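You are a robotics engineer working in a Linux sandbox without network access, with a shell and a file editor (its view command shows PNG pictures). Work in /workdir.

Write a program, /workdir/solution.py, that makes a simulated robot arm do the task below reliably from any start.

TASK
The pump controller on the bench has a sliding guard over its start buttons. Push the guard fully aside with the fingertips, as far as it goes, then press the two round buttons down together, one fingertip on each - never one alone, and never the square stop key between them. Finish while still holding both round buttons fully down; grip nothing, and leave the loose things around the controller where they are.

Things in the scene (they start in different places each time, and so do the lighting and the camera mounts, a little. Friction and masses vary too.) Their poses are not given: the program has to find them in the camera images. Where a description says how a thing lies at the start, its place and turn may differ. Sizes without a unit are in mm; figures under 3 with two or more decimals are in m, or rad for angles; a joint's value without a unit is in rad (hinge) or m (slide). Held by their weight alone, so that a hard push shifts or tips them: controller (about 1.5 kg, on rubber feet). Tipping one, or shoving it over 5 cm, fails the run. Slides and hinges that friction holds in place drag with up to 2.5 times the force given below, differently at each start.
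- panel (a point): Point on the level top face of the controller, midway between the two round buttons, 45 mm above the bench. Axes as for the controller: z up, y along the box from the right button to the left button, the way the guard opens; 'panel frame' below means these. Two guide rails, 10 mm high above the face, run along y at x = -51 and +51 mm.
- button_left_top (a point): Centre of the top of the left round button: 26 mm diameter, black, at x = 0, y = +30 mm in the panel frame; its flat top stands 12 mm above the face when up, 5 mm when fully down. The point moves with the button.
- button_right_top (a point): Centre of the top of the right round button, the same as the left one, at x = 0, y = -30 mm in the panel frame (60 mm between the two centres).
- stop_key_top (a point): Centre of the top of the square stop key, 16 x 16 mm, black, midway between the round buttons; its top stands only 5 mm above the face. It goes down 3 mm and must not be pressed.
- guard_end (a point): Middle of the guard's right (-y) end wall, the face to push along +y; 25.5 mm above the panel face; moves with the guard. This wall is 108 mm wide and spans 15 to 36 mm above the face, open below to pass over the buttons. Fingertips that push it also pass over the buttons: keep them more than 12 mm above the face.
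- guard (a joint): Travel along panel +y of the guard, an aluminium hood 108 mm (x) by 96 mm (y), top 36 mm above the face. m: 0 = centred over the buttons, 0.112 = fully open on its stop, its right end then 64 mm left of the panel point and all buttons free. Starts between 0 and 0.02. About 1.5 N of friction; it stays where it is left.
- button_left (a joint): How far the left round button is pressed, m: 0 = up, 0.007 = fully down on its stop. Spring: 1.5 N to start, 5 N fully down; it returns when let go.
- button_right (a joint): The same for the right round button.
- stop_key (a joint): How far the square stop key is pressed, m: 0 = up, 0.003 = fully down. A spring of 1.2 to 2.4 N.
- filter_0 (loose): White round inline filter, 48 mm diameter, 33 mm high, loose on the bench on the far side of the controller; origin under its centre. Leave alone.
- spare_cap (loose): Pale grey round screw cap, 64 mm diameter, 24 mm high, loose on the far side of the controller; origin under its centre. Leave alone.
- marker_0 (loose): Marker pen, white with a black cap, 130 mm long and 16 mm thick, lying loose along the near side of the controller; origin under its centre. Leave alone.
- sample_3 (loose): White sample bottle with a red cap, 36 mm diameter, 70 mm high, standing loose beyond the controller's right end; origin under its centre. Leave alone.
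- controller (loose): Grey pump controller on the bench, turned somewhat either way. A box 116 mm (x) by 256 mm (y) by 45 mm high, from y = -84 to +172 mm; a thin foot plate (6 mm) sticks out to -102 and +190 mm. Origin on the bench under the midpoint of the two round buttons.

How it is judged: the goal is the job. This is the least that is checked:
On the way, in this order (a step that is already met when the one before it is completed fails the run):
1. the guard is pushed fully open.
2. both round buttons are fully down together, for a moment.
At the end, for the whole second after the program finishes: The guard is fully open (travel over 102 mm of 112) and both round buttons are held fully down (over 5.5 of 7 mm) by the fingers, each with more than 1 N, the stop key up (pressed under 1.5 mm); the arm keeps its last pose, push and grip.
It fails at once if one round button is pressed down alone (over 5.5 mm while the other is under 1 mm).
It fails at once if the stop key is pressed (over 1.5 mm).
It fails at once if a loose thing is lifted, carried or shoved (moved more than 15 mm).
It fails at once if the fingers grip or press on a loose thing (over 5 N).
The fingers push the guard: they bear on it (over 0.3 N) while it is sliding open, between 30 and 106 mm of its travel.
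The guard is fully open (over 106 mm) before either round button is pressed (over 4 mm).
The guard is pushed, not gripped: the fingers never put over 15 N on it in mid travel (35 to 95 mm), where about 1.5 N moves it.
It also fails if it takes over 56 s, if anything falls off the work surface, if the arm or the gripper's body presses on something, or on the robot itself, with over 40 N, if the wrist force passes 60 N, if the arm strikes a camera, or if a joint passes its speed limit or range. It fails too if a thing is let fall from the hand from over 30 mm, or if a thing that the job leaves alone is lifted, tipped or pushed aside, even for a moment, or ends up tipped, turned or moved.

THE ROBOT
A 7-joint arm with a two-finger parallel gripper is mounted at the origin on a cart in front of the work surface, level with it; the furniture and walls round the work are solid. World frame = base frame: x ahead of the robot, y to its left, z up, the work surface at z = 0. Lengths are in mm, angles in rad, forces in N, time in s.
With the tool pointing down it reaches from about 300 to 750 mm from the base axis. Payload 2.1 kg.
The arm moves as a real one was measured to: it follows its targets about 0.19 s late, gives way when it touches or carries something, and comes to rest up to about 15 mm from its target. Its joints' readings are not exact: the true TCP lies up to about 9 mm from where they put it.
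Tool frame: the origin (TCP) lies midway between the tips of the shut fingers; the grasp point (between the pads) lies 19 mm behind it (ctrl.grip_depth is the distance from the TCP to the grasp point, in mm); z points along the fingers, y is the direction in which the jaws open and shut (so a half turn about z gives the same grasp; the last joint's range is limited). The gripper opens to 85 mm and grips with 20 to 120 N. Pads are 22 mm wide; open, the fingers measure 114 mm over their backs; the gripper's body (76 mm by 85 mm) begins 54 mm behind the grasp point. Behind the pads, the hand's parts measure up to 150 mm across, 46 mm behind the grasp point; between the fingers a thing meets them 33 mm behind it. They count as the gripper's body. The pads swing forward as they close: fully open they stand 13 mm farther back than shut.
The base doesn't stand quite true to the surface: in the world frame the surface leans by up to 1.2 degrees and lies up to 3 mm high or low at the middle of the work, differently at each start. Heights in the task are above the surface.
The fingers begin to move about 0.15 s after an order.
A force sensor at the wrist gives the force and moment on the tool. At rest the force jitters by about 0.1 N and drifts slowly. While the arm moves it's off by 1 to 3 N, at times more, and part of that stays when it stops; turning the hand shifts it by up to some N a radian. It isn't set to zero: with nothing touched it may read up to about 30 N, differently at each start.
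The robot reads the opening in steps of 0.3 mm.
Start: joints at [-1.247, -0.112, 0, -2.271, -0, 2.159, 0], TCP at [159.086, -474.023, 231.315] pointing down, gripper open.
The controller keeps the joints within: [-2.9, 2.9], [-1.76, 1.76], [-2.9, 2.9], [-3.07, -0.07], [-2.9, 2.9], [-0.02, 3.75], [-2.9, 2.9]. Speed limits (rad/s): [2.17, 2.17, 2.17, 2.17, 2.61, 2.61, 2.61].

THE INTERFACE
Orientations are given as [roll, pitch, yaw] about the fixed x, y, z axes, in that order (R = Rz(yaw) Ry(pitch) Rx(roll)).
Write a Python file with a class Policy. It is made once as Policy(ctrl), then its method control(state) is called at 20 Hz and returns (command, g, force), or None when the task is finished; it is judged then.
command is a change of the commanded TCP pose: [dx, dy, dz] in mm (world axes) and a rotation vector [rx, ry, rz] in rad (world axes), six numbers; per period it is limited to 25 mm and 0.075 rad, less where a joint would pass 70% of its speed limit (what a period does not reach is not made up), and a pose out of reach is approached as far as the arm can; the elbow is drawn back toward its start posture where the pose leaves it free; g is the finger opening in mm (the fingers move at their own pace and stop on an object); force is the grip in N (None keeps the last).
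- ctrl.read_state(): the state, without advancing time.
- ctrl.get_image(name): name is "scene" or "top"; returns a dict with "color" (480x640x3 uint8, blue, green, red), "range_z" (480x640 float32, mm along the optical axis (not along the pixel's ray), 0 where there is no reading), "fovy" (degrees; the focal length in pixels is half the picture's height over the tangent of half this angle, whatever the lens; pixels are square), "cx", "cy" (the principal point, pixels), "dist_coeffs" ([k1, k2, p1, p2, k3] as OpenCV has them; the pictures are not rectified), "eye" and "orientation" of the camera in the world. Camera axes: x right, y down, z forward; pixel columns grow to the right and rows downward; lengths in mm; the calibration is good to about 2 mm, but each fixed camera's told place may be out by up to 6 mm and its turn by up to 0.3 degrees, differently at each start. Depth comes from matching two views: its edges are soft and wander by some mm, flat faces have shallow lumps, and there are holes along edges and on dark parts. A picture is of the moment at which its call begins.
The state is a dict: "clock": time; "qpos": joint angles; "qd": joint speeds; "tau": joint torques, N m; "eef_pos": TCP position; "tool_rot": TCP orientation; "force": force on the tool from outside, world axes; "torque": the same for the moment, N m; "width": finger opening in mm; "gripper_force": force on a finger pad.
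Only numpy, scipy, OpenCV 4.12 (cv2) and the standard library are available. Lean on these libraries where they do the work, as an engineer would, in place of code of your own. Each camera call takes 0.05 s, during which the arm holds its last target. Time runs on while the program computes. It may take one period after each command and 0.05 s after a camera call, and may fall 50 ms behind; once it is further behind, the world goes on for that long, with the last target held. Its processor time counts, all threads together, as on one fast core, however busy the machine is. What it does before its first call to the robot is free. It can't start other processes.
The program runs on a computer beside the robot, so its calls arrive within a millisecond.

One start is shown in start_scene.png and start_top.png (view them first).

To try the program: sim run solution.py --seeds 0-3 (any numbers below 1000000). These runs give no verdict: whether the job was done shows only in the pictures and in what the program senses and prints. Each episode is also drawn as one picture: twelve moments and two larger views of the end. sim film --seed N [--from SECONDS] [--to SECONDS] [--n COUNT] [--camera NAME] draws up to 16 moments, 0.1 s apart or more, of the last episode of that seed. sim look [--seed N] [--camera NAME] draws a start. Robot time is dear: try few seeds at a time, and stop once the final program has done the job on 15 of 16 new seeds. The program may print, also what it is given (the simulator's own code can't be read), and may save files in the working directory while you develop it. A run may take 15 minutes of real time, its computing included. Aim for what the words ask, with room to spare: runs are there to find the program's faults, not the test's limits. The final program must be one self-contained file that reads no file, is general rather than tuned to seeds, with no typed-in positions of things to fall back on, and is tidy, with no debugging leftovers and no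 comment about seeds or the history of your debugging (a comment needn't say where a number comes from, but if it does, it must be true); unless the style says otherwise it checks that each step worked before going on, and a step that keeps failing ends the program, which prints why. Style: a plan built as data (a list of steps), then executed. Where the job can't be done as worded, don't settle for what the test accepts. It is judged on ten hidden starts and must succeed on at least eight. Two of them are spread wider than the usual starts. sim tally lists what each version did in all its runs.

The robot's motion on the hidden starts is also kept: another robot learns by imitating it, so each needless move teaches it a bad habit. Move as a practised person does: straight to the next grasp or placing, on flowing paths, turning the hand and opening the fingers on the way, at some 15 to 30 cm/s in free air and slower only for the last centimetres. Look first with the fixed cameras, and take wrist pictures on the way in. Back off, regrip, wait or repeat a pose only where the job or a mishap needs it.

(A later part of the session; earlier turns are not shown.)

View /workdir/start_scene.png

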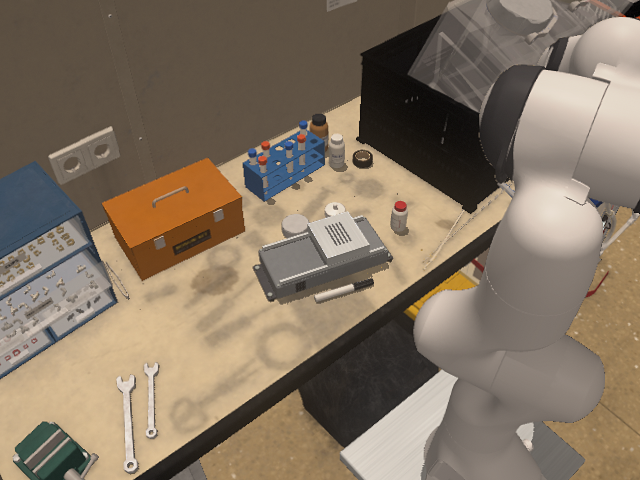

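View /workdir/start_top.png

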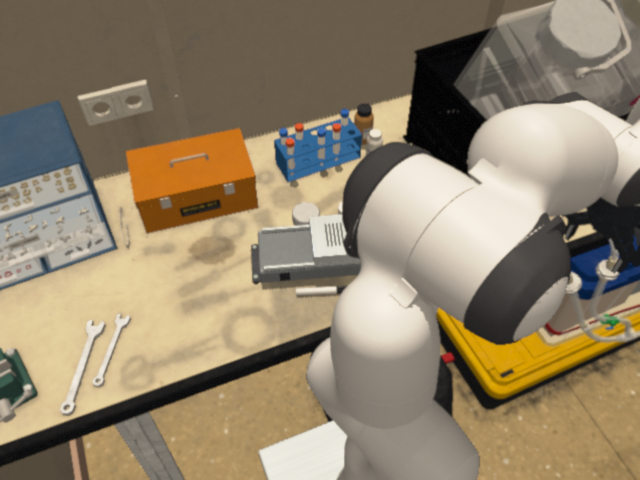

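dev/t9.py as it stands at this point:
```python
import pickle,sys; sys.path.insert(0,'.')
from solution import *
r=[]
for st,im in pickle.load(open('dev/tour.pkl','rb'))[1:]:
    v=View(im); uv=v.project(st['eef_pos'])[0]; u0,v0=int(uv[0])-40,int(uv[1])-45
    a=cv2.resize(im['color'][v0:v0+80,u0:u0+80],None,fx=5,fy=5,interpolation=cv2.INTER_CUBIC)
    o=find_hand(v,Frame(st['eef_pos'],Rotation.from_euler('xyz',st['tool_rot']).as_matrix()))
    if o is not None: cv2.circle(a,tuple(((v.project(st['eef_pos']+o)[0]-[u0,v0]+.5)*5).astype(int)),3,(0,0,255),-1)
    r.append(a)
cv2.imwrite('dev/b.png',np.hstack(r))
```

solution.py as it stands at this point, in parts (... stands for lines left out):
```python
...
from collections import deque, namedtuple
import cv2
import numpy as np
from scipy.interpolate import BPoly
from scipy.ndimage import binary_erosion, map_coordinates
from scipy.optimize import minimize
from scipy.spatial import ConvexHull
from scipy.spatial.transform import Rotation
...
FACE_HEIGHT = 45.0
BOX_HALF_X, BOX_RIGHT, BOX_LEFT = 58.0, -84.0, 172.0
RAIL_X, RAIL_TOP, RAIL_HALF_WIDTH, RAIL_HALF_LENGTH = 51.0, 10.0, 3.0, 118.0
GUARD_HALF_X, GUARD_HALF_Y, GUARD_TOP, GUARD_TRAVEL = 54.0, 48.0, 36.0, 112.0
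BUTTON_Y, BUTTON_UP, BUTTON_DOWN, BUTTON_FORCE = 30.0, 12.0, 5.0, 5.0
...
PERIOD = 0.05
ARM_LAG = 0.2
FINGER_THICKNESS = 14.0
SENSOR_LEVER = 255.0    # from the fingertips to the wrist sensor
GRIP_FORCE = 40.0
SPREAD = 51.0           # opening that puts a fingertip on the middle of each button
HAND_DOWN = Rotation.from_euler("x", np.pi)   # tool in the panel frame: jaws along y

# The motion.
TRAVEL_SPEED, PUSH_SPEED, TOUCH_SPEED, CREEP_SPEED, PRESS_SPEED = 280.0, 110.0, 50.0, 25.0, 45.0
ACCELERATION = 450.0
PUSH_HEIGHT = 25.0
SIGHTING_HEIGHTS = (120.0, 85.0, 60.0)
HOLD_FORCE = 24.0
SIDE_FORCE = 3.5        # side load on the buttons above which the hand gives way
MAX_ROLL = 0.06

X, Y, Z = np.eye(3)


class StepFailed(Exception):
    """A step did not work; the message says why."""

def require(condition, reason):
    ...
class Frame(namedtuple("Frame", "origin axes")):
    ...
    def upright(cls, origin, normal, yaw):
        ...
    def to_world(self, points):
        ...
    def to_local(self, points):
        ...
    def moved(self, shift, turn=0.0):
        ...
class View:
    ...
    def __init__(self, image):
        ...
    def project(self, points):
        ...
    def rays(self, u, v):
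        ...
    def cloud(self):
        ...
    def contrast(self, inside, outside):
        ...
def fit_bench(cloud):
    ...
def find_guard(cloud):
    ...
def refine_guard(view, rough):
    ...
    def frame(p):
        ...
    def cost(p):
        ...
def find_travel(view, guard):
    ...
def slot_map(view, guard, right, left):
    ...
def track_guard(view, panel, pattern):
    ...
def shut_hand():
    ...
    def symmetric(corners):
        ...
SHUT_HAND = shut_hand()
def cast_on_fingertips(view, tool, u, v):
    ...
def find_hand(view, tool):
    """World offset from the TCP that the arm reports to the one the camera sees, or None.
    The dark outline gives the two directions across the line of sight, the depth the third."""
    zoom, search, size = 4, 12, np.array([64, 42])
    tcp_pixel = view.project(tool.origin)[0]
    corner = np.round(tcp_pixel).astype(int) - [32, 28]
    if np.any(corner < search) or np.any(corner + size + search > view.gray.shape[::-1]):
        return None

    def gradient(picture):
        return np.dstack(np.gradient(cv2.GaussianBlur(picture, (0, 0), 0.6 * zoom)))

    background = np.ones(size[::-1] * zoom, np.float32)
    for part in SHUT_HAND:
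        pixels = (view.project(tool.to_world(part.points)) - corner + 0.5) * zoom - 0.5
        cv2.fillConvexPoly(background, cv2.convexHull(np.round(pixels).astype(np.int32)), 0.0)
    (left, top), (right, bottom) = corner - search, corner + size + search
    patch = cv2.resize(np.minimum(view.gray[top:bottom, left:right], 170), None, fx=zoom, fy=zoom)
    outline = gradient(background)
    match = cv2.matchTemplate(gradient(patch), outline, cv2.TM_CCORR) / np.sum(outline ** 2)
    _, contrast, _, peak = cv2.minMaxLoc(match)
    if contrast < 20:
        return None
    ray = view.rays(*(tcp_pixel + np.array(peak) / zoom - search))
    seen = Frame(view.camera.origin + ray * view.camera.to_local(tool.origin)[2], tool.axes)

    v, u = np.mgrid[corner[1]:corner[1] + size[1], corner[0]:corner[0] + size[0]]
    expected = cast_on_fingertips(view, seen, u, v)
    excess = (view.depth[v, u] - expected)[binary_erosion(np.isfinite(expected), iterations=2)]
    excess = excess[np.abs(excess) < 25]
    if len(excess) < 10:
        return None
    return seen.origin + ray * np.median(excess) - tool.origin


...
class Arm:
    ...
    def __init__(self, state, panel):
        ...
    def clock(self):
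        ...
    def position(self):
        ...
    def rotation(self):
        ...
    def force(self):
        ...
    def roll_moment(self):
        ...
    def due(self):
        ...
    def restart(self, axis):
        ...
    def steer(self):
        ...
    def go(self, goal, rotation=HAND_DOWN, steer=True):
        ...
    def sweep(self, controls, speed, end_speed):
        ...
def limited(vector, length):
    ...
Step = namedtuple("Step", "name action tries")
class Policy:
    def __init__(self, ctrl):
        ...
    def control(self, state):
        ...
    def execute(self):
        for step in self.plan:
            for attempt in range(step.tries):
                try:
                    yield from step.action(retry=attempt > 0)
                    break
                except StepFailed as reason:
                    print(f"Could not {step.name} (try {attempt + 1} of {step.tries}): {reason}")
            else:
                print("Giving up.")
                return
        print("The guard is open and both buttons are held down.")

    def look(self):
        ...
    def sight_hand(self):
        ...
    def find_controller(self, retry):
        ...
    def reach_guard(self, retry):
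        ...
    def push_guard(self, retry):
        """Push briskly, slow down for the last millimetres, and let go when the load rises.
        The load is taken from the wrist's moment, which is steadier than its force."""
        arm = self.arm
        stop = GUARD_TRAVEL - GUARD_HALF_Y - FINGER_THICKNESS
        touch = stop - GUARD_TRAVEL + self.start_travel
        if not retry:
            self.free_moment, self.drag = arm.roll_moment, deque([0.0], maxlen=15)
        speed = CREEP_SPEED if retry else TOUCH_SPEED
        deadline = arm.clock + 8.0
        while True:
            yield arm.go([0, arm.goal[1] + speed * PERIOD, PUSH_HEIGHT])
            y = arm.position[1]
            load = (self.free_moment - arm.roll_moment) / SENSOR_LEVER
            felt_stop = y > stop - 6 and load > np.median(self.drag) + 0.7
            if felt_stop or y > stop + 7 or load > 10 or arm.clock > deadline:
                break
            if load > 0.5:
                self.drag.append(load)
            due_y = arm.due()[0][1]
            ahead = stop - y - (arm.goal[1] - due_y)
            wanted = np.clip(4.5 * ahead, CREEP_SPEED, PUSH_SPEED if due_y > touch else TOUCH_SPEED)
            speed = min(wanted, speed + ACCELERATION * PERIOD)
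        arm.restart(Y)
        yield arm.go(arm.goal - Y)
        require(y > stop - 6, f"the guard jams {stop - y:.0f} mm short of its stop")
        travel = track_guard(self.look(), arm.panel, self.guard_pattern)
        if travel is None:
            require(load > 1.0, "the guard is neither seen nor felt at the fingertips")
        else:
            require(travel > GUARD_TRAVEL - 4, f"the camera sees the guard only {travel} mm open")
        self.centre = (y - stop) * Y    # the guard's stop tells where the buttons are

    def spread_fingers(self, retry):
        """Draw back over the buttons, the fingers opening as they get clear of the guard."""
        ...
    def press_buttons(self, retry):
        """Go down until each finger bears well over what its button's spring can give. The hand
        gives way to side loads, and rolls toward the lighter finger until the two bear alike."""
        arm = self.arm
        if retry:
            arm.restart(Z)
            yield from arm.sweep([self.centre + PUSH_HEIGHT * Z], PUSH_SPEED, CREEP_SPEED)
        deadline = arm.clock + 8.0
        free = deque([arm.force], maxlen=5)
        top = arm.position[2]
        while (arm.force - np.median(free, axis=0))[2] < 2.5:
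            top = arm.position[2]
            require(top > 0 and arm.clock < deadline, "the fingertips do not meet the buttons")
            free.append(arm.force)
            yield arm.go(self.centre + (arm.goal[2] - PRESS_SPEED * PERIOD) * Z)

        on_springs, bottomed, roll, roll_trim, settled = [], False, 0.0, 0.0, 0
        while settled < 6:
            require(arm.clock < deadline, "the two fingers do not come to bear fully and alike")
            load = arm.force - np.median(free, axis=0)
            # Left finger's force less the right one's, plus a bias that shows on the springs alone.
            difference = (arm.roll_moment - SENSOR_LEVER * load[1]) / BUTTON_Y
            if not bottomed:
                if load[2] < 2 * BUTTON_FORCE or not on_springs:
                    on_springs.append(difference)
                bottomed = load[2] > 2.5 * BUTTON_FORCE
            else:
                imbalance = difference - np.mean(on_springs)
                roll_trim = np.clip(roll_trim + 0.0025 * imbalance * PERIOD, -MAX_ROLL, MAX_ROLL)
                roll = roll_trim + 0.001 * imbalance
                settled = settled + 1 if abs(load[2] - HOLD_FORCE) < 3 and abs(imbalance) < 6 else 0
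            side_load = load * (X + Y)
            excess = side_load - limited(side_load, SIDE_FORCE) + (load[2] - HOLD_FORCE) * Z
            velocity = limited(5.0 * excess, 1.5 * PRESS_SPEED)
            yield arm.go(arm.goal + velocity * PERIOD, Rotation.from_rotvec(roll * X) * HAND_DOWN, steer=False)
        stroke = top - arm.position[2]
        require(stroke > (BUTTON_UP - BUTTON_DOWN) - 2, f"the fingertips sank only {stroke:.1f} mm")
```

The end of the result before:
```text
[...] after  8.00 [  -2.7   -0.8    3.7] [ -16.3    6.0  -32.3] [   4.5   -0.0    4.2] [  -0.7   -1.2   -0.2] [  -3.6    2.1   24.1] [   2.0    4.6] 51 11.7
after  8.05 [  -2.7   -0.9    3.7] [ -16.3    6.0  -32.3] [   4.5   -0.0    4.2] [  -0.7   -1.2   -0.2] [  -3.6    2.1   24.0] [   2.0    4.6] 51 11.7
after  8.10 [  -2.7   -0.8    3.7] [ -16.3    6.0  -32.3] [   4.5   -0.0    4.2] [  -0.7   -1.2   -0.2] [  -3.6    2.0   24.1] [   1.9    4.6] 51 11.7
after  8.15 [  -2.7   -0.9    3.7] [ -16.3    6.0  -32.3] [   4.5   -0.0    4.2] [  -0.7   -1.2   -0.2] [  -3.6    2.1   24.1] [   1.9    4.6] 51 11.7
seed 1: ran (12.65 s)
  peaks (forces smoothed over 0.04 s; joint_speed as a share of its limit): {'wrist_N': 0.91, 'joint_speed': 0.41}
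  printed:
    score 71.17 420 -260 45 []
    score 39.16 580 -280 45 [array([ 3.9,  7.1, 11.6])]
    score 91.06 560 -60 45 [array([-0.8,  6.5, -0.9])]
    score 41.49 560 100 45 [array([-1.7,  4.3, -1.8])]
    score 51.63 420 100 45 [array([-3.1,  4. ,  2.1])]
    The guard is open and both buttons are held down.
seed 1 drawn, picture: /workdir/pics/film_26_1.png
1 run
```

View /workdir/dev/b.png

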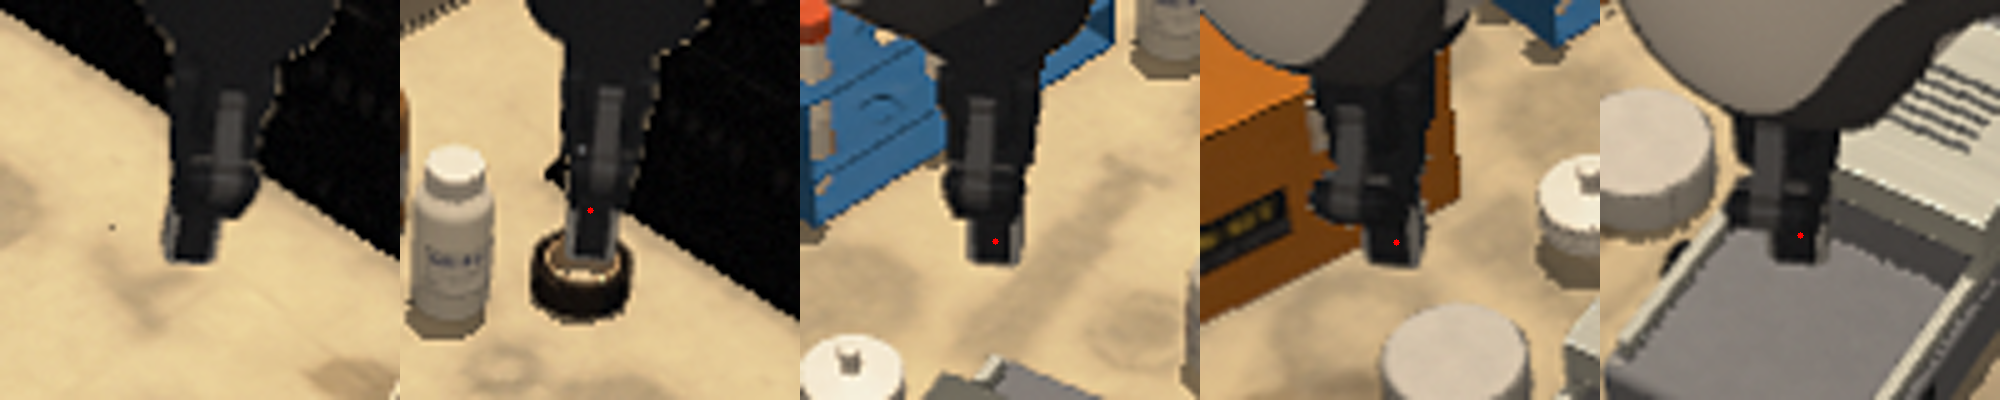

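```bash
cd /workdir; python3 - <<'E'
s=open('solution.py').read()
def rep(a,b):
    global s
    assert s.count(a)==1,a
    s=s.replace(a,b)
rep('''    excess = excess[np.abs(excess) < 25]
    if len(excess) < 10:
        return None
    return seen.origin + ray * np.median(excess) - tool.origin
''','''    excess = excess[np.isfinite(excess)]
    farther = np.median(excess) if len(excess) >= 10 else 0.0    # dark parts may have no depth
    if abs(farther) > 25:
        return None
    return seen.origin + ray * np.clip(farther, -8, 8) - tool.origin
''')
rep("zoom, search, size = 4, 12,","zoom, search, size = 4, 10,")
rep('''        self.centre = (y - stop) * Y    # the guard's stop tells where the buttons are
''','''        self.centre = (y - stop) * Y    # the guard's stop tells where the buttons are
        print(f"Guard open: stop {'felt' if felt_stop else 'not felt'}, "
              + ("hidden from the camera." if travel is None else f"seen at {travel} mm."))
''')
rep('''{stroke:.1f} mm")
''','''{stroke:.1f} mm")
        print(f"Buttons down: {stroke:.1f} mm stroke, {(load[2] + imbalance) / 2:.0f} N on the left, "
              f"{(load[2] - imbalance) / 2:.0f} N on the right.")
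''')
rep('''        print("The guard is open and both buttons are held down.")
''','')
rep('''TRAVEL_SPEED, PUSH_SPEED, TOUCH_SPEED, CREEP_SPEED, PRESS_SPEED = 280.0, 110.0, 50.0, 25.0, 45.0
ACCELERATION = 450.0
PUSH_HEIGHT = 25.0
SIGHTING_HEIGHTS = (120.0, 85.0, 60.0)
HOLD_FORCE = 24.0
''','''TRAVEL_SPEED = 280.0
PUSH_SPEED = 110.0
TOUCH_SPEED = 50.0      # meeting the guard
CREEP_SPEED = 25.0      # meeting the guard's stop
PRESS_SPEED = 45.0
ACCELERATION = 450.0
PUSH_HEIGHT = 25.0      # fingertips above the face: over the buttons, under the guard's top
SIGHTING_HEIGHTS = (120.0, 85.0, 60.0)    # where the camera looks at the hand on its way down
HOLD_FORCE = 24.0       # on the two buttons together
''')
rep("MAX_ROLL = 0.06\n","MAX_ROLL = 0.06         # rad by which the hand may roll to level the fingertips\n")
open('solution.py','w').write(s)
E
python3 dev/t9.py; sed -n '/^class Arm/,$p' solution.py; awk 'length>112' solution.py
```

```text
class Arm:
    """Leads the fingertips to goals in the panel frame, trimming out what the arm falls short."""

    def __init__(self, state, panel):
        self.state, self.panel = state, panel
        self.offset = np.zeros(3)           # seen TCP less reported TCP, world axes
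        self.blended_offset = np.zeros(3)
        self.miss, self.trim, self.turn_miss, self.turn_trim = np.zeros((4, 3))
        self.sent_position = np.array(state["eef_pos"], float)
        self.sent_rotation = Rotation.from_euler("xyz", state["tool_rot"])
        self.goal, self.goal_rotation = self.position, self.rotation
        self.opening = state["width"]
        self.history = deque(maxlen=12)

    @property
    def clock(self):
        return self.state["clock"]

    @property
    def position(self):
        return self.panel.to_local(self.state["eef_pos"] + self.blended_offset)

    @property
    def rotation(self):
        return Rotation.from_matrix(self.panel.axes.T) * Rotation.from_euler("xyz", self.state["tool_rot"])

    @property
    def force(self):
        return self.state["force"] @ self.panel.axes

    @property
    def roll_moment(self):
        """Moment about the panel's x at the wrist sensor, N mm."""
        return 1000 * self.state["torque"] @ self.panel.axes[:, 0]

    def due(self):
        """Position and rotation the hand should have by now, given the arm's lag."""
        _, position, rotation = min(self.history, key=lambda past: abs(past[0] + ARM_LAG - self.clock))
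        return position, rotation

    def restart(self, axis):
        """Drop the lead that the goal and the trim have along an axis: let go of a push."""
        self.goal = self.goal + axis * (axis @ (self.position - self.goal))
        self.trim = self.trim * (1 - axis)
        self.history.clear()

    def steer(self):
        """Correct the turn, and the error across the path; along it the arm merely trails."""
        position, rotation = self.due()
        heading = limited((self.goal - position) / 2, 1.0)
        miss = position - self.position
        self.miss = miss - heading * (heading @ miss)
        self.turn_miss = limited((rotation * self.rotation.inv()).as_rotvec(), 0.03)
        speed = np.linalg.norm(self.goal - position) / ARM_LAG
        gain = 3.0 * PERIOD / (1 + (speed / 150) ** 2)
        self.trim = limited(self.trim + gain * self.miss, 20.0)
        self.turn_trim = limited(self.turn_trim + 0.5 * gain * self.turn_miss, 0.05)

    def go(self, goal, rotation=HAND_DOWN, steer=True):
        """The command for this period. Without steer the corrections stay as they are."""
        self.goal, self.goal_rotation = np.array(goal, float), rotation
        self.history.append((self.clock, self.goal, rotation))
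        if steer:
            self.steer()
        self.blended_offset += 0.3 * (self.offset - self.blended_offset)
        target = self.panel.to_world(self.goal + self.trim + 0.7 * self.miss) - self.blended_offset
        target_rotation = (Rotation.from_matrix(self.panel.axes)
                           * Rotation.from_rotvec(self.turn_trim + 0.7 * self.turn_miss) * rotation)
        shift = limited(target - self.sent_position, 24.0)
        turn = limited((target_rotation * self.sent_rotation.inv()).as_rotvec(), 0.07)
        self.sent_position += shift
        self.sent_rotation = Rotation.from_rotvec(turn) * self.sent_rotation
        return np.concatenate([shift, turn]), self.opening, GRIP_FORCE

    def sweep(self, controls, speed, end_speed):
        """Follow a Bezier curve from the present goal, turning the hand down on the way."""
        points = BPoly(np.array([self.goal, *controls])[:, None], [0, 1])(np.linspace(0, 1, 300))
        steps = np.linalg.norm(np.diff(points, axis=0), axis=1)
        distance = np.concatenate([[0], np.cumsum(steps)])
        rising = np.sqrt(2 * ACCELERATION * distance)
        falling = end_speed + 2.2 * (distance[-1] - distance)
        speeds = np.minimum(np.minimum(rising, falling), speed)
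        times = np.concatenate([[0], np.cumsum(2 * steps / (speeds[1:] + speeds[:-1]))])
        turn = (self.goal_rotation * HAND_DOWN.inv()).as_rotvec()
        start, elapsed = self.clock - PERIOD, 0.0
        while elapsed < times[-1]:
            elapsed = self.clock - start
            turn_left = (1 + np.cos(np.pi * min(elapsed / (0.75 * times[-1]), 1))) / 2
            yield self.go([np.interp(elapsed, times, axis) for axis in points.T],
                          Rotation.from_rotvec(turn_left * turn) * HAND_DOWN)


def limited(vector, length):
    return vector * length / max(np.linalg.norm(vector), length)


# ------------------------------------------------------------------------------------- the job

Step = namedtuple("Step", "name action tries")


class Policy:
    def __init__(self, ctrl):
        self.ctrl = ctrl
        self.state = self.arm = None
        self.start_travel = self.guard_pattern = self.centre = None
        self.free_moment = self.drag = None
        self.sightings = []
        self.plan = [
            Step("find the controller", self.find_controller, 3),
            Step("reach the guard", self.reach_guard, 2),
            Step("push the guard open", self.push_guard, 2),
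            Step("spread the fingers over the buttons", self.spread_fingers, 2),
            Step("press both buttons", self.press_buttons, 2),
        ]
        self.commands = self.execute()

    def control(self, state):
        self.state = state
        if self.arm:
            self.arm.state = state
        return next(self.commands, None)

    def execute(self):
        for step in self.plan:
            for attempt in range(step.tries):
                try:
                    yield from step.action(retry=attempt > 0)
                    break
                except StepFailed as reason:
                    print(f"Could not {step.name} (try {attempt + 1} of {step.tries}): {reason}")
            else:
                print("Giving up.")
                return

    def look(self):
        return View(self.ctrl.get_image("scene"))

    def sight_hand(self):
        state = self.ctrl.read_state()
        tool = Frame(state["eef_pos"], Rotation.from_euler("xyz", state["tool_rot"]).as_matrix())
        offset = find_hand(self.look(), tool)
        if offset is not None:
            self.sightings.append(offset)
            self.arm.offset = np.median(self.sightings, axis=0)

    def find_controller(self, retry):
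        view = self.look()
        guard = refine_guard(view, find_guard(view.cloud()))
        self.start_travel = find_travel(view, guard)
        self.guard_pattern = slot_map(view, guard, -30, 30)
        self.arm = Arm(self.state, guard.moved(-self.start_travel * Y))
        yield self.arm.go(self.arm.goal, self.arm.goal_rotation)

    def reach_guard(self, retry):
        """Swoop in over the loose things to just short of the guard's end, shutting the fingers."""
        arm = self.arm
        arm.opening = 0.0
        touch = (self.start_travel - GUARD_HALF_Y - FINGER_THICKNESS) * Y + PUSH_HEIGHT * Z
        if retry:
            yield from arm.sweep([touch - 15 * Y + 130 * Z], PUSH_SPEED, CREEP_SPEED)
        controls = [touch + [0, -30, 150], touch + [0, -20, 40], touch + [0, -20, 0], touch - 6 * Y]
        heights = list(SIGHTING_HEIGHTS)
        for command in arm.sweep(controls, TRAVEL_SPEED, TOUCH_SPEED):
            yield command
            if heights and arm.position[2] < heights[0]:
                heights.pop(0)
                self.sight_hand()
                require(heights or self.sightings, "the camera does not see the fingertips")
        deadline = arm.clock + 2.0
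        while abs(arm.position[2] - PUSH_HEIGHT) > 7 or abs(arm.position[0]) > 15:
            require(arm.clock < deadline, "the fingertips do not get down behind the guard")
            yield arm.go(arm.goal)

    def push_guard(self, retry):
        """Push briskly, slow down for the last millimetres, and let go when the load rises.
        The load is taken from the wrist's moment, which is steadier than its force."""
        arm = self.arm
        stop = GUARD_TRAVEL - GUARD_HALF_Y - FINGER_THICKNESS
        touch = stop - GUARD_TRAVEL + self.start_travel
        if not retry:
            self.free_moment, self.drag = arm.roll_moment, deque([0.0], maxlen=15)
        speed = CREEP_SPEED if retry else TOUCH_SPEED
        deadline = arm.clock + 8.0
        while True:
            yield arm.go([0, arm.goal[1] + speed * PERIOD, PUSH_HEIGHT])
            y = arm.position[1]
            load = (self.free_moment - arm.roll_moment) / SENSOR_LEVER
            felt_stop = y > stop - 6 and load > np.median(self.drag) + 0.7
            if felt_stop or y > stop + 7 or load > 10 or arm.clock > deadline:
                break
            if load > 0.5:
                self.drag.append(load)
            due_y = arm.due()[0][1]
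            ahead = stop - y - (arm.goal[1] - due_y)
            wanted = np.clip(4.5 * ahead, CREEP_SPEED, PUSH_SPEED if due_y > touch else TOUCH_SPEED)
            speed = min(wanted, speed + ACCELERATION * PERIOD)
        arm.restart(Y)
        yield arm.go(arm.goal - Y)
        require(y > stop - 6, f"the guard jams {stop - y:.0f} mm short of its stop")
        travel = track_guard(self.look(), arm.panel, self.guard_pattern)
        if travel is None:
            require(load > 1.0, "the guard is neither seen nor felt at the fingertips")
        else:
            require(travel > GUARD_TRAVEL - 4, f"the camera sees the guard only {travel} mm open")
        self.centre = (y - stop) * Y    # the guard's stop tells where the buttons are
        print(f"Guard open: stop {'felt' if felt_stop else 'not felt'}, "
              + ("hidden from the camera." if travel is None else f"seen at {travel} mm."))

    def spread_fingers(self, retry):
        """Draw back over the buttons, the fingers opening as they get clear of the guard."""
        arm = self.arm
        guard_end = self.centre[1] + GUARD_TRAVEL - GUARD_HALF_Y
        above = self.centre + (BUTTON_UP + 7) * Z
        arc = [self.centre + [0, 20, PUSH_HEIGHT + 6], self.centre + [0, 0, PUSH_HEIGHT + 4], above]
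        for command in arm.sweep(arc, TRAVEL_SPEED, PRESS_SPEED):
            yield command
            room = guard_end - FINGER_THICKNESS - arm.position[1]
            arm.opening = float(np.clip(2 * room, arm.opening, SPREAD))
        arm.opening = SPREAD
        deadline = arm.clock + 2.0
        while True:
            miss = np.linalg.norm((arm.position - above)[:2])
            if miss < 5 and abs(self.state["width"] - SPREAD) < 3:
                return
            require(arm.clock < deadline,
                    f"the hand is {miss:.0f} mm off and {self.state['width']:.0f} mm open")
            yield arm.go(above)

    def press_buttons(self, retry):
        """Go down until each finger bears well over what its button's spring can give. The hand
        gives way to side loads, and rolls toward the lighter finger until the two bear alike."""
        arm = self.arm
        if retry:
            arm.restart(Z)
            yield from arm.sweep([self.centre + PUSH_HEIGHT * Z], PUSH_SPEED, CREEP_SPEED)
        deadline = arm.clock + 8.0
        free = deque([arm.force], maxlen=5)
        top = arm.position[2]
        while (arm.force - np.median(free, axis=0))[2] < 2.5:
            top = arm.position[2]
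            require(top > 0 and arm.clock < deadline, "the fingertips do not meet the buttons")
            free.append(arm.force)
            yield arm.go(self.centre + (arm.goal[2] - PRESS_SPEED * PERIOD) * Z)

        on_springs, bottomed, roll, roll_trim, settled = [], False, 0.0, 0.0, 0
        while settled < 6:
            require(arm.clock < deadline, "the two fingers do not come to bear fully and alike")
            load = arm.force - np.median(free, axis=0)
            # Left finger's force less the right one's, plus a bias that shows on the springs alone.
            difference = (arm.roll_moment - SENSOR_LEVER * load[1]) / BUTTON_Y
            if not bottomed:
                if load[2] < 2 * BUTTON_FORCE or not on_springs:
                    on_springs.append(difference)
                bottomed = load[2] > 2.5 * BUTTON_FORCE
            else:
                imbalance = difference - np.mean(on_springs)
                roll_trim = np.clip(roll_trim + 0.0025 * imbalance * PERIOD, -MAX_ROLL, MAX_ROLL)
                roll = roll_trim + 0.001 * imbalance
                settled = settled + 1 if abs(load[2] - HOLD_FORCE) < 3 and abs(imbalance) < 6 else 0
            side_load = load * (X + Y)
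            excess = side_load - limited(side_load, SIDE_FORCE) + (load[2] - HOLD_FORCE) * Z
            velocity = limited(5.0 * excess, 1.5 * PRESS_SPEED)
            yield arm.go(arm.goal + velocity * PERIOD, Rotation.from_rotvec(roll * X) * HAND_DOWN, steer=False)
        stroke = top - arm.position[2]
        require(stroke > (BUTTON_UP - BUTTON_DOWN) - 2, f"the fingertips sank only {stroke:.1f} mm")
        print(f"Buttons down: {stroke:.1f} mm stroke, {(load[2] + imbalance) / 2:.0f} N on the left, "
              f"{(load[2] - imbalance) / 2:.0f} N on the right.")
```

```bash
cd /workdir; sim run solution.py --seeds 100-115 | tee dev/final.txt | grep -v -e drawn -e printed:; grep drawn dev/final.txt | head -2
python3 - <<'E'
import cv2,re,numpy as np
fs=re.findall(r'picture: (\S+)',open('/workdir/dev/final.txt').read())
print(len(fs))
T=[]
for f in fs:
    im=cv2.imread(f); a=cv2.resize(im[0:225,0:300],(600,450),interpolation=cv2.INTER_CUBIC); b=im[675:1125,600:1200]
    t=np.hstack([a[150:345,160:420],b[150:345,160:420]]); t=cv2.resize(t,None,fx=1.8,fy=1.8,interpolation=cv2.INTER_CUBIC); cv2.putText(t,f.split('_')[-1][:-4],(5,22),0,.8,(0,255,255),2); T.append(t)
for k in (0,1):
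    S=T[8*k:8*k+8]
    if len(S)==8: cv2.imwrite(f'/workdir/dev/f{k}.png',np.vstack([np.hstack(S[i:i+2]) for i in range(0,8,2)]))
E
```

```text
seed 100: ran (8.05 s)
  peaks (forces smoothed over 0.04 s; joint_speed as a share of its limit): {'wrist_N': 26.83, 'joint_speed': 0.29}
    Guard open: stop felt, seen at 113 mm.
    Buttons down: 8.0 mm stroke, 9 N on the left, 15 N on the right.
seed 101: ran (9.1 s)
  peaks (forces smoothed over 0.04 s; joint_speed as a share of its limit): {'wrist_N': 26.22, 'joint_speed': 0.27}
    Guard open: stop felt, seen at 113 mm.
    Buttons down: 8.5 mm stroke, 14 N on the left, 10 N on the right.
seed 102: ran (8.45 s)
  peaks (forces smoothed over 0.04 s; joint_speed as a share of its limit): {'wrist_N': 25.99, 'joint_speed': 0.26}
    Guard open: stop felt, seen at 113 mm.
    Buttons down: 8.1 mm stroke, 13 N on the left, 10 N on the right.
seed 103: ran (8.35 s)
  peaks (forces smoothed over 0.04 s; joint_speed as a share of its limit): {'wrist_N': 25.33, 'joint_speed': 0.24}
    Guard open: stop felt, seen at 113 mm.
    Buttons down: 8.6 mm stroke, 14 N on the left, 9 N on the right.
seed 104: ran (8.31 s, 0.06 s of it while the program computed)
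  peaks (forces smoothed over 0.04 s; joint_speed as a share of its limit): {'wrist_N': 27.65, 'joint_speed': 0.27}
    Guard open: stop felt, seen at 112 mm.
    Buttons down: 7.2 mm stroke, 10 N on the left, 14 N on the right.
seed 105: ran (8.7 s)
  peaks (forces smoothed over 0.04 s; joint_speed as a share of its limit): {'wrist_N': 25.79, 'joint_speed': 0.29}
    Guard open: stop felt, seen at 113 mm.
    Buttons down: 9.2 mm stroke, 11 N on the left, 13 N on the right.
seed 106: ran (7.55 s)
  peaks (forces smoothed over 0.04 s; joint_speed as a share of its limit): {'wrist_N': 25.76, 'joint_speed': 0.22}
    Guard open: stop felt, seen at 113 mm.
    Buttons down: 8.0 mm stroke, 10 N on the left, 14 N on the right.
seed 107: ran (8.2 s)
  peaks (forces smoothed over 0.04 s; joint_speed as a share of its limit): {'wrist_N': 27.76, 'joint_speed': 0.22}
    Guard open: stop felt, seen at 113 mm.
    Buttons down: 7.7 mm stroke, 13 N on the left, 11 N on the right.
seed 108: ran (8.25 s)
  peaks (forces smoothed over 0.04 s; joint_speed as a share of its limit): {'wrist_N': 24.62, 'joint_speed': 0.25}
    Guard open: stop felt, seen at 112 mm.
    Buttons down: 7.5 mm stroke, 10 N on the left, 13 N on the right.
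seed 109: ran (8.5 s)
  peaks (forces smoothed over 0.04 s; joint_speed as a share of its limit): {'wrist_N': 26.88, 'joint_speed': 0.25}
    Guard open: stop felt, seen at 113 mm.
    Buttons down: 9.3 mm stroke, 11 N on the left, 12 N on the right.
seed 110: ran (8.15 s)
  peaks (forces smoothed over 0.04 s; joint_speed as a share of its limit): {'wrist_N': 26.29, 'joint_speed': 0.26}
    Guard open: stop felt, seen at 113 mm.
    Buttons down: 7.8 mm stroke, 13 N on the left, 11 N on the right.
seed 111: ran (8.95 s)
  peaks (forces smoothed over 0.04 s; joint_speed as a share of its limit): {'wrist_N': 26.96, 'joint_speed': 0.29}
    Guard open: stop felt, seen at 113 mm.
    Buttons down: 7.4 mm stroke, 13 N on the left, 12 N on the right.
seed 112: ran (8.95 s)
  peaks (forces smoothed over 0.04 s; joint_speed as a share of its limit): {'wrist_N': 26.13, 'joint_speed': 0.28}
    Guard open: stop felt, seen at 111 mm.
    Buttons down: 8.2 mm stroke, 10 N on the left, 14 N on the right.
seed 113: ran (8.15 s)
  peaks (forces smoothed over 0.04 s; joint_speed as a share of its limit): {'wrist_N': 25.6, 'joint_speed': 0.23}
    Guard open: stop felt, seen at 113 mm.
    Buttons down: 8.0 mm stroke, 13 N on the left, 10 N on the right.
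seed 114: ran (8.6 s)
  peaks (forces smoothed over 0.04 s; joint_speed as a share of its limit): {'wrist_N': 26.51, 'joint_speed': 0.22}
    Guard open: stop felt, seen at 113 mm.
    Buttons down: 9.5 mm stroke, 13 N on the left, 11 N on the right.
seed 115: ran (8.2 s)
  peaks (forces smoothed over 0.04 s; joint_speed as a share of its limit): {'wrist_N': 26.48, 'joint_speed': 0.24}
    Guard open: stop felt, seen at 113 mm.
    Buttons down: 9.4 mm stroke, 13 N on the left, 10 N on the right.
16 run
seed 100 drawn, picture: /workdir/pics/film_42_100.png
seed 101 drawn, picture: /workdir/pics/film_42_101.png
16
```

View /workdir/dev/f0.png

View /workdir/dev/f1.png

```bash
cd /workdir; sim tally; sed -n 1,55p solution.py
```

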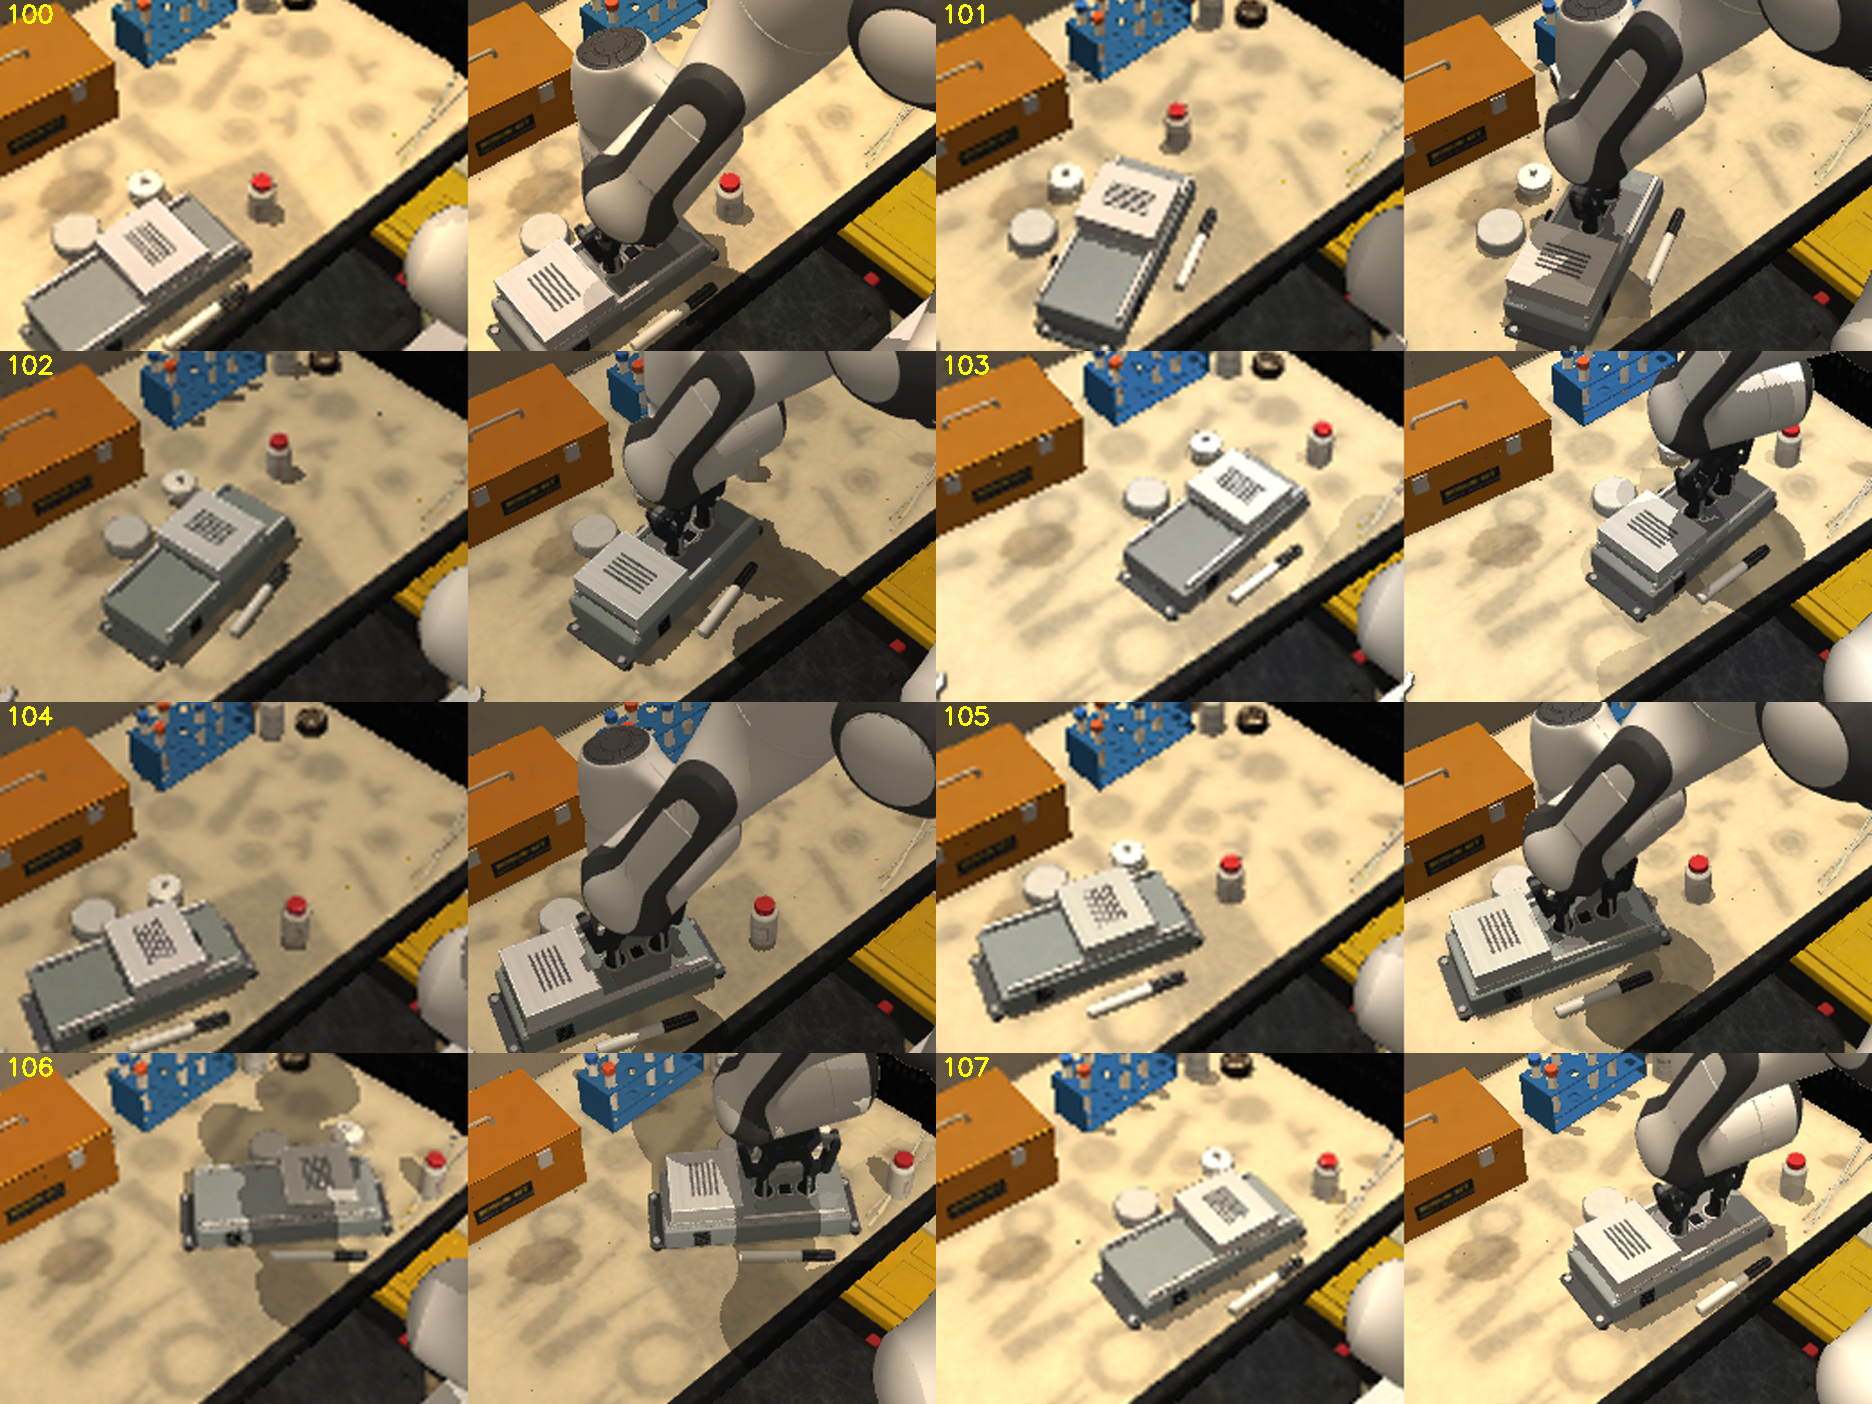

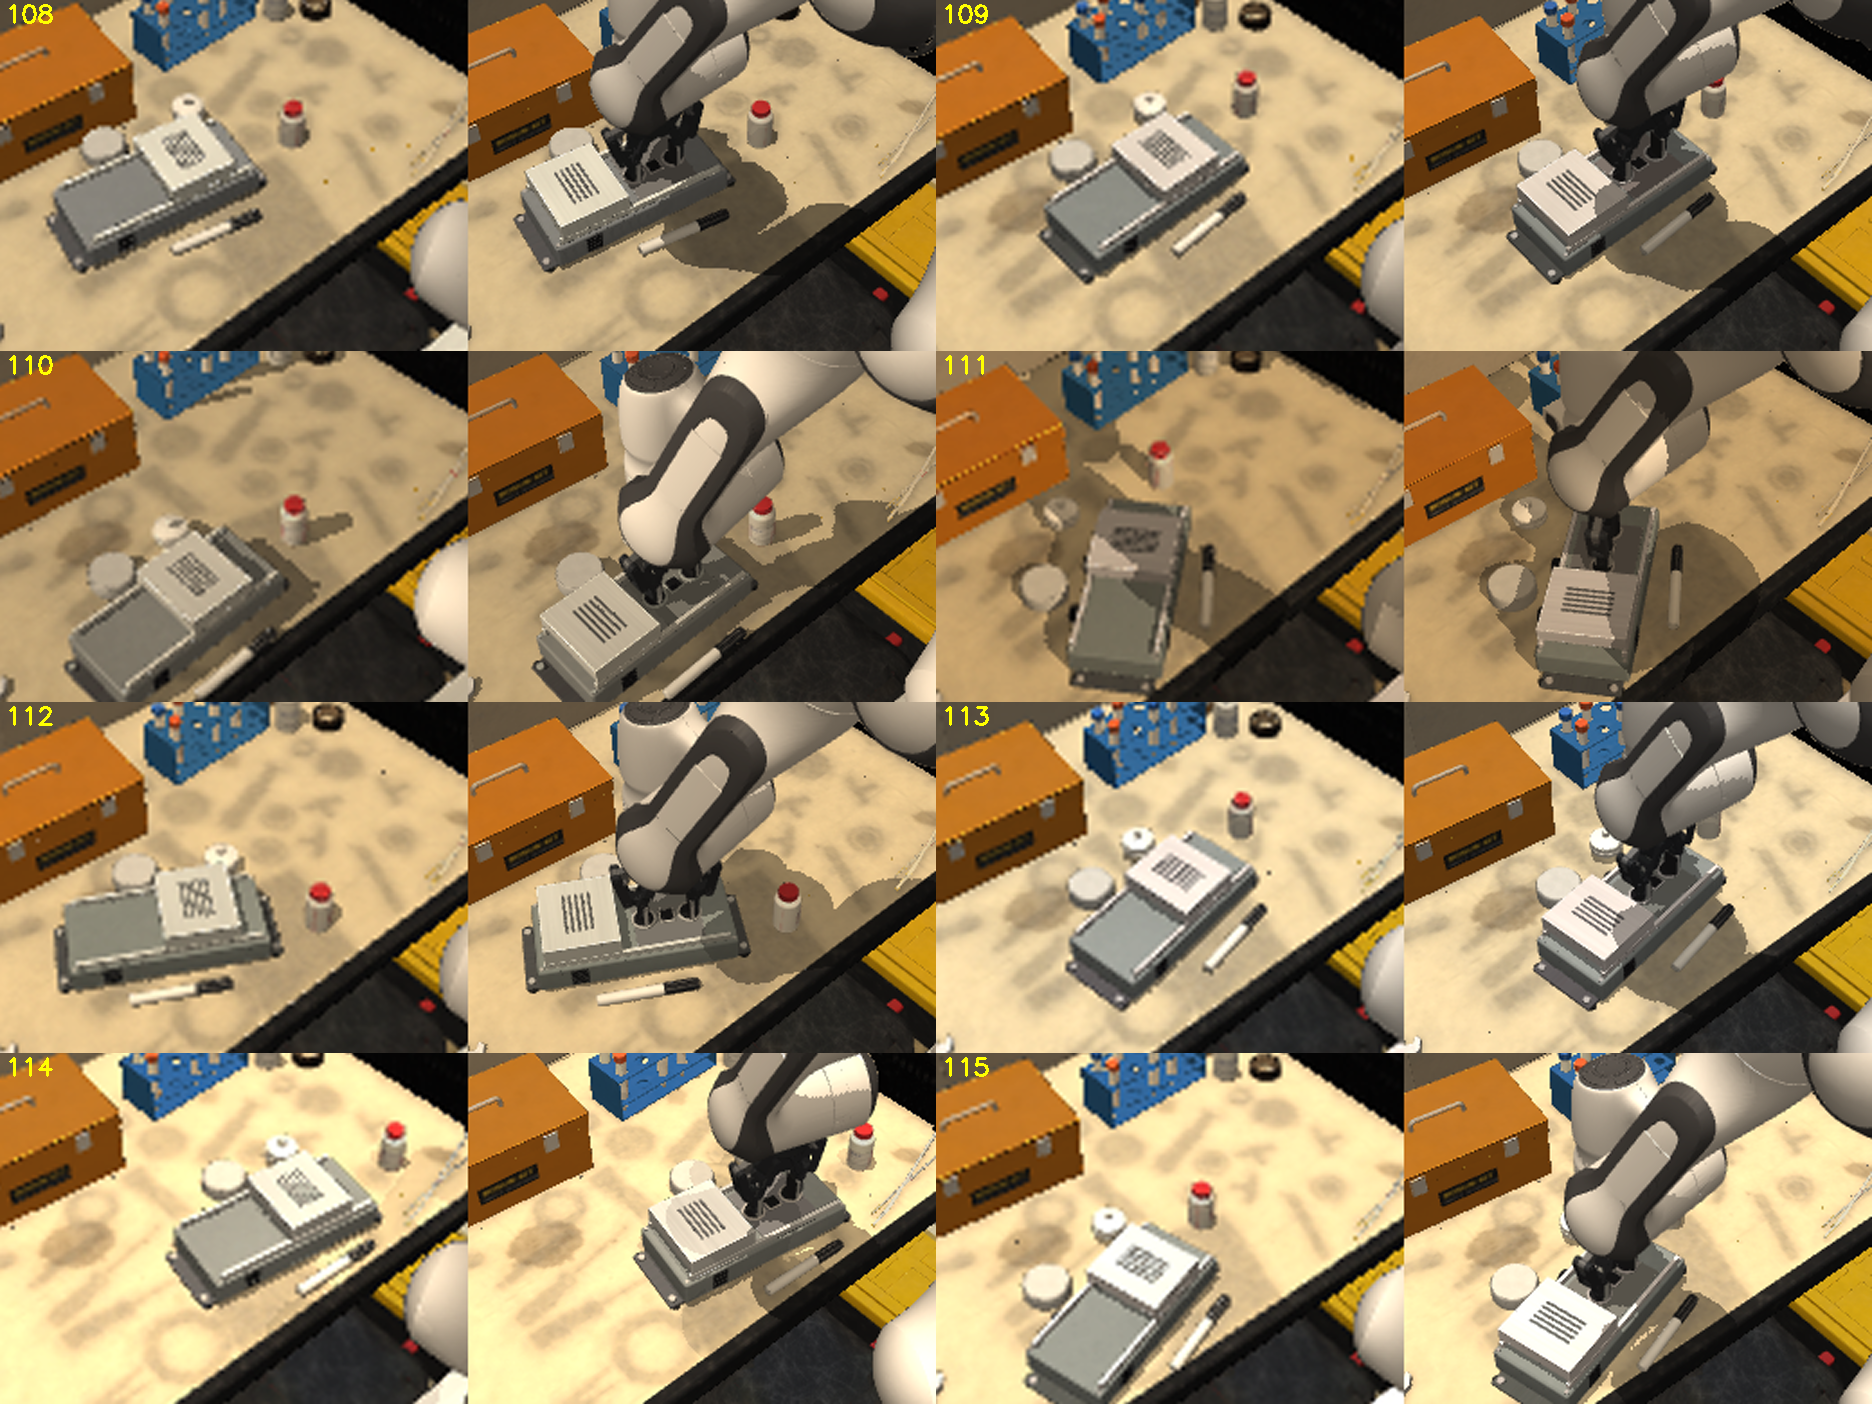

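```text
version 1, dev/grab.py: 6 runs, on seeds 0-5; peak wrist force 0 N, highest fall 0 mm, largest shift of a thing to be left alone 0 mm
version 2, dev/exp1.py: 2 runs, on seeds 0-1; peak wrist force 8 N, highest fall 0 mm, largest shift of a thing to be left alone 0 mm
version 3, dev/exp2.py: 1 runs, on seeds 0; peak wrist force 1 N, highest fall 0 mm, largest shift of a thing to be left alone 0 mm
version 4, dev/logged.py: 2 runs, on seeds 0-1; peak wrist force 21 N, highest fall 0 mm, largest shift of a thing to be left alone 0 mm
version 5, dev/logged.py: 3 runs, on seeds 0-2; peak wrist force 25 N, highest fall 0 mm, largest shift of a thing to be left alone 0 mm
version 6, dev/logged.py: 6 runs, on seeds 3-8; peak wrist force 27 N, highest fall 0 mm, largest shift of a thing to be left alone 0 mm
version 7, dev/exp3.py: 1 runs, on seeds 1; peak wrist force 26 N, highest fall 0 mm, largest shift of a thing to be left alone 0 mm
version 8, dev/logged.py: 4 runs, on seeds 0-3; peak wrist force 26 N, highest fall 0 mm, largest shift of a thing to be left alone 0 mm
version 9, dev/exp3.py: 1 runs, on seeds 1; peak wrist force 1 N, highest fall 0 mm, largest shift of a thing to be left alone 0 mm
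version 10, solution.py as it stands: 16 runs, on seeds 100-115; peak wrist force 28 N, highest fall 0 mm, largest shift of a thing to be left alone 0 mm
"""Slide the pump controller's guard open, then hold both round buttons down.

The scene camera finds the controller and, on the way in, the fingertips, so that the errors of
the camera's mount and of the arm's readings cancel. The shut fingers push the guard to its stop,
spread on the way back, and press. The controller slides under little more force than the guard
does, so the stop is approached slowly and recognised by the first rise in load.

Lengths are in mm, forces in N, times in s. Points are in the panel frame unless said otherwise.
"""
from collections import deque, namedtuple

import cv2
import numpy as np
from scipy.interpolate import BPoly
from scipy.ndimage import binary_erosion, map_coordinates
from scipy.optimize import minimize
from scipy.spatial import ConvexHull
from scipy.spatial.transform import Rotation

# The controller.
FACE_HEIGHT = 45.0
BOX_HALF_X, BOX_RIGHT, BOX_LEFT = 58.0, -84.0, 172.0
RAIL_X, RAIL_TOP, RAIL_HALF_WIDTH, RAIL_HALF_LENGTH = 51.0, 10.0, 3.0, 118.0
GUARD_HALF_X, GUARD_HALF_Y, GUARD_TOP, GUARD_TRAVEL = 54.0, 48.0, 36.0, 112.0
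BUTTON_Y, BUTTON_UP, BUTTON_DOWN, BUTTON_FORCE = 30.0, 12.0, 5.0, 5.0

# The robot.
PERIOD = 0.05
ARM_LAG = 0.2
FINGER_THICKNESS = 14.0
SENSOR_LEVER = 255.0    # from the fingertips to the wrist sensor
GRIP_FORCE = 40.0
SPREAD = 51.0           # opening that puts a fingertip on the middle of each button
HAND_DOWN = Rotation.from_euler("x", np.pi)   # tool in the panel frame: jaws along y

# The motion.
TRAVEL_SPEED = 280.0
PUSH_SPEED = 110.0
TOUCH_SPEED = 50.0      # meeting the guard
CREEP_SPEED = 25.0      # meeting the guard's stop
PRESS_SPEED = 45.0
ACCELERATION = 450.0
PUSH_HEIGHT = 25.0      # fingertips above the face: over the buttons, under the guard's top
SIGHTING_HEIGHTS = (120.0, 85.0, 60.0)    # where the camera looks at the hand on its way down
HOLD_FORCE = 24.0       # on the two buttons together
SIDE_FORCE = 3.5        # side load on the buttons above which the hand gives way
MAX_ROLL = 0.06         # rad by which the hand may roll to level the fingertips

X, Y, Z = np.eye(3)


class StepFailed(Exception):
    """A step did not work; the message says why."""
```

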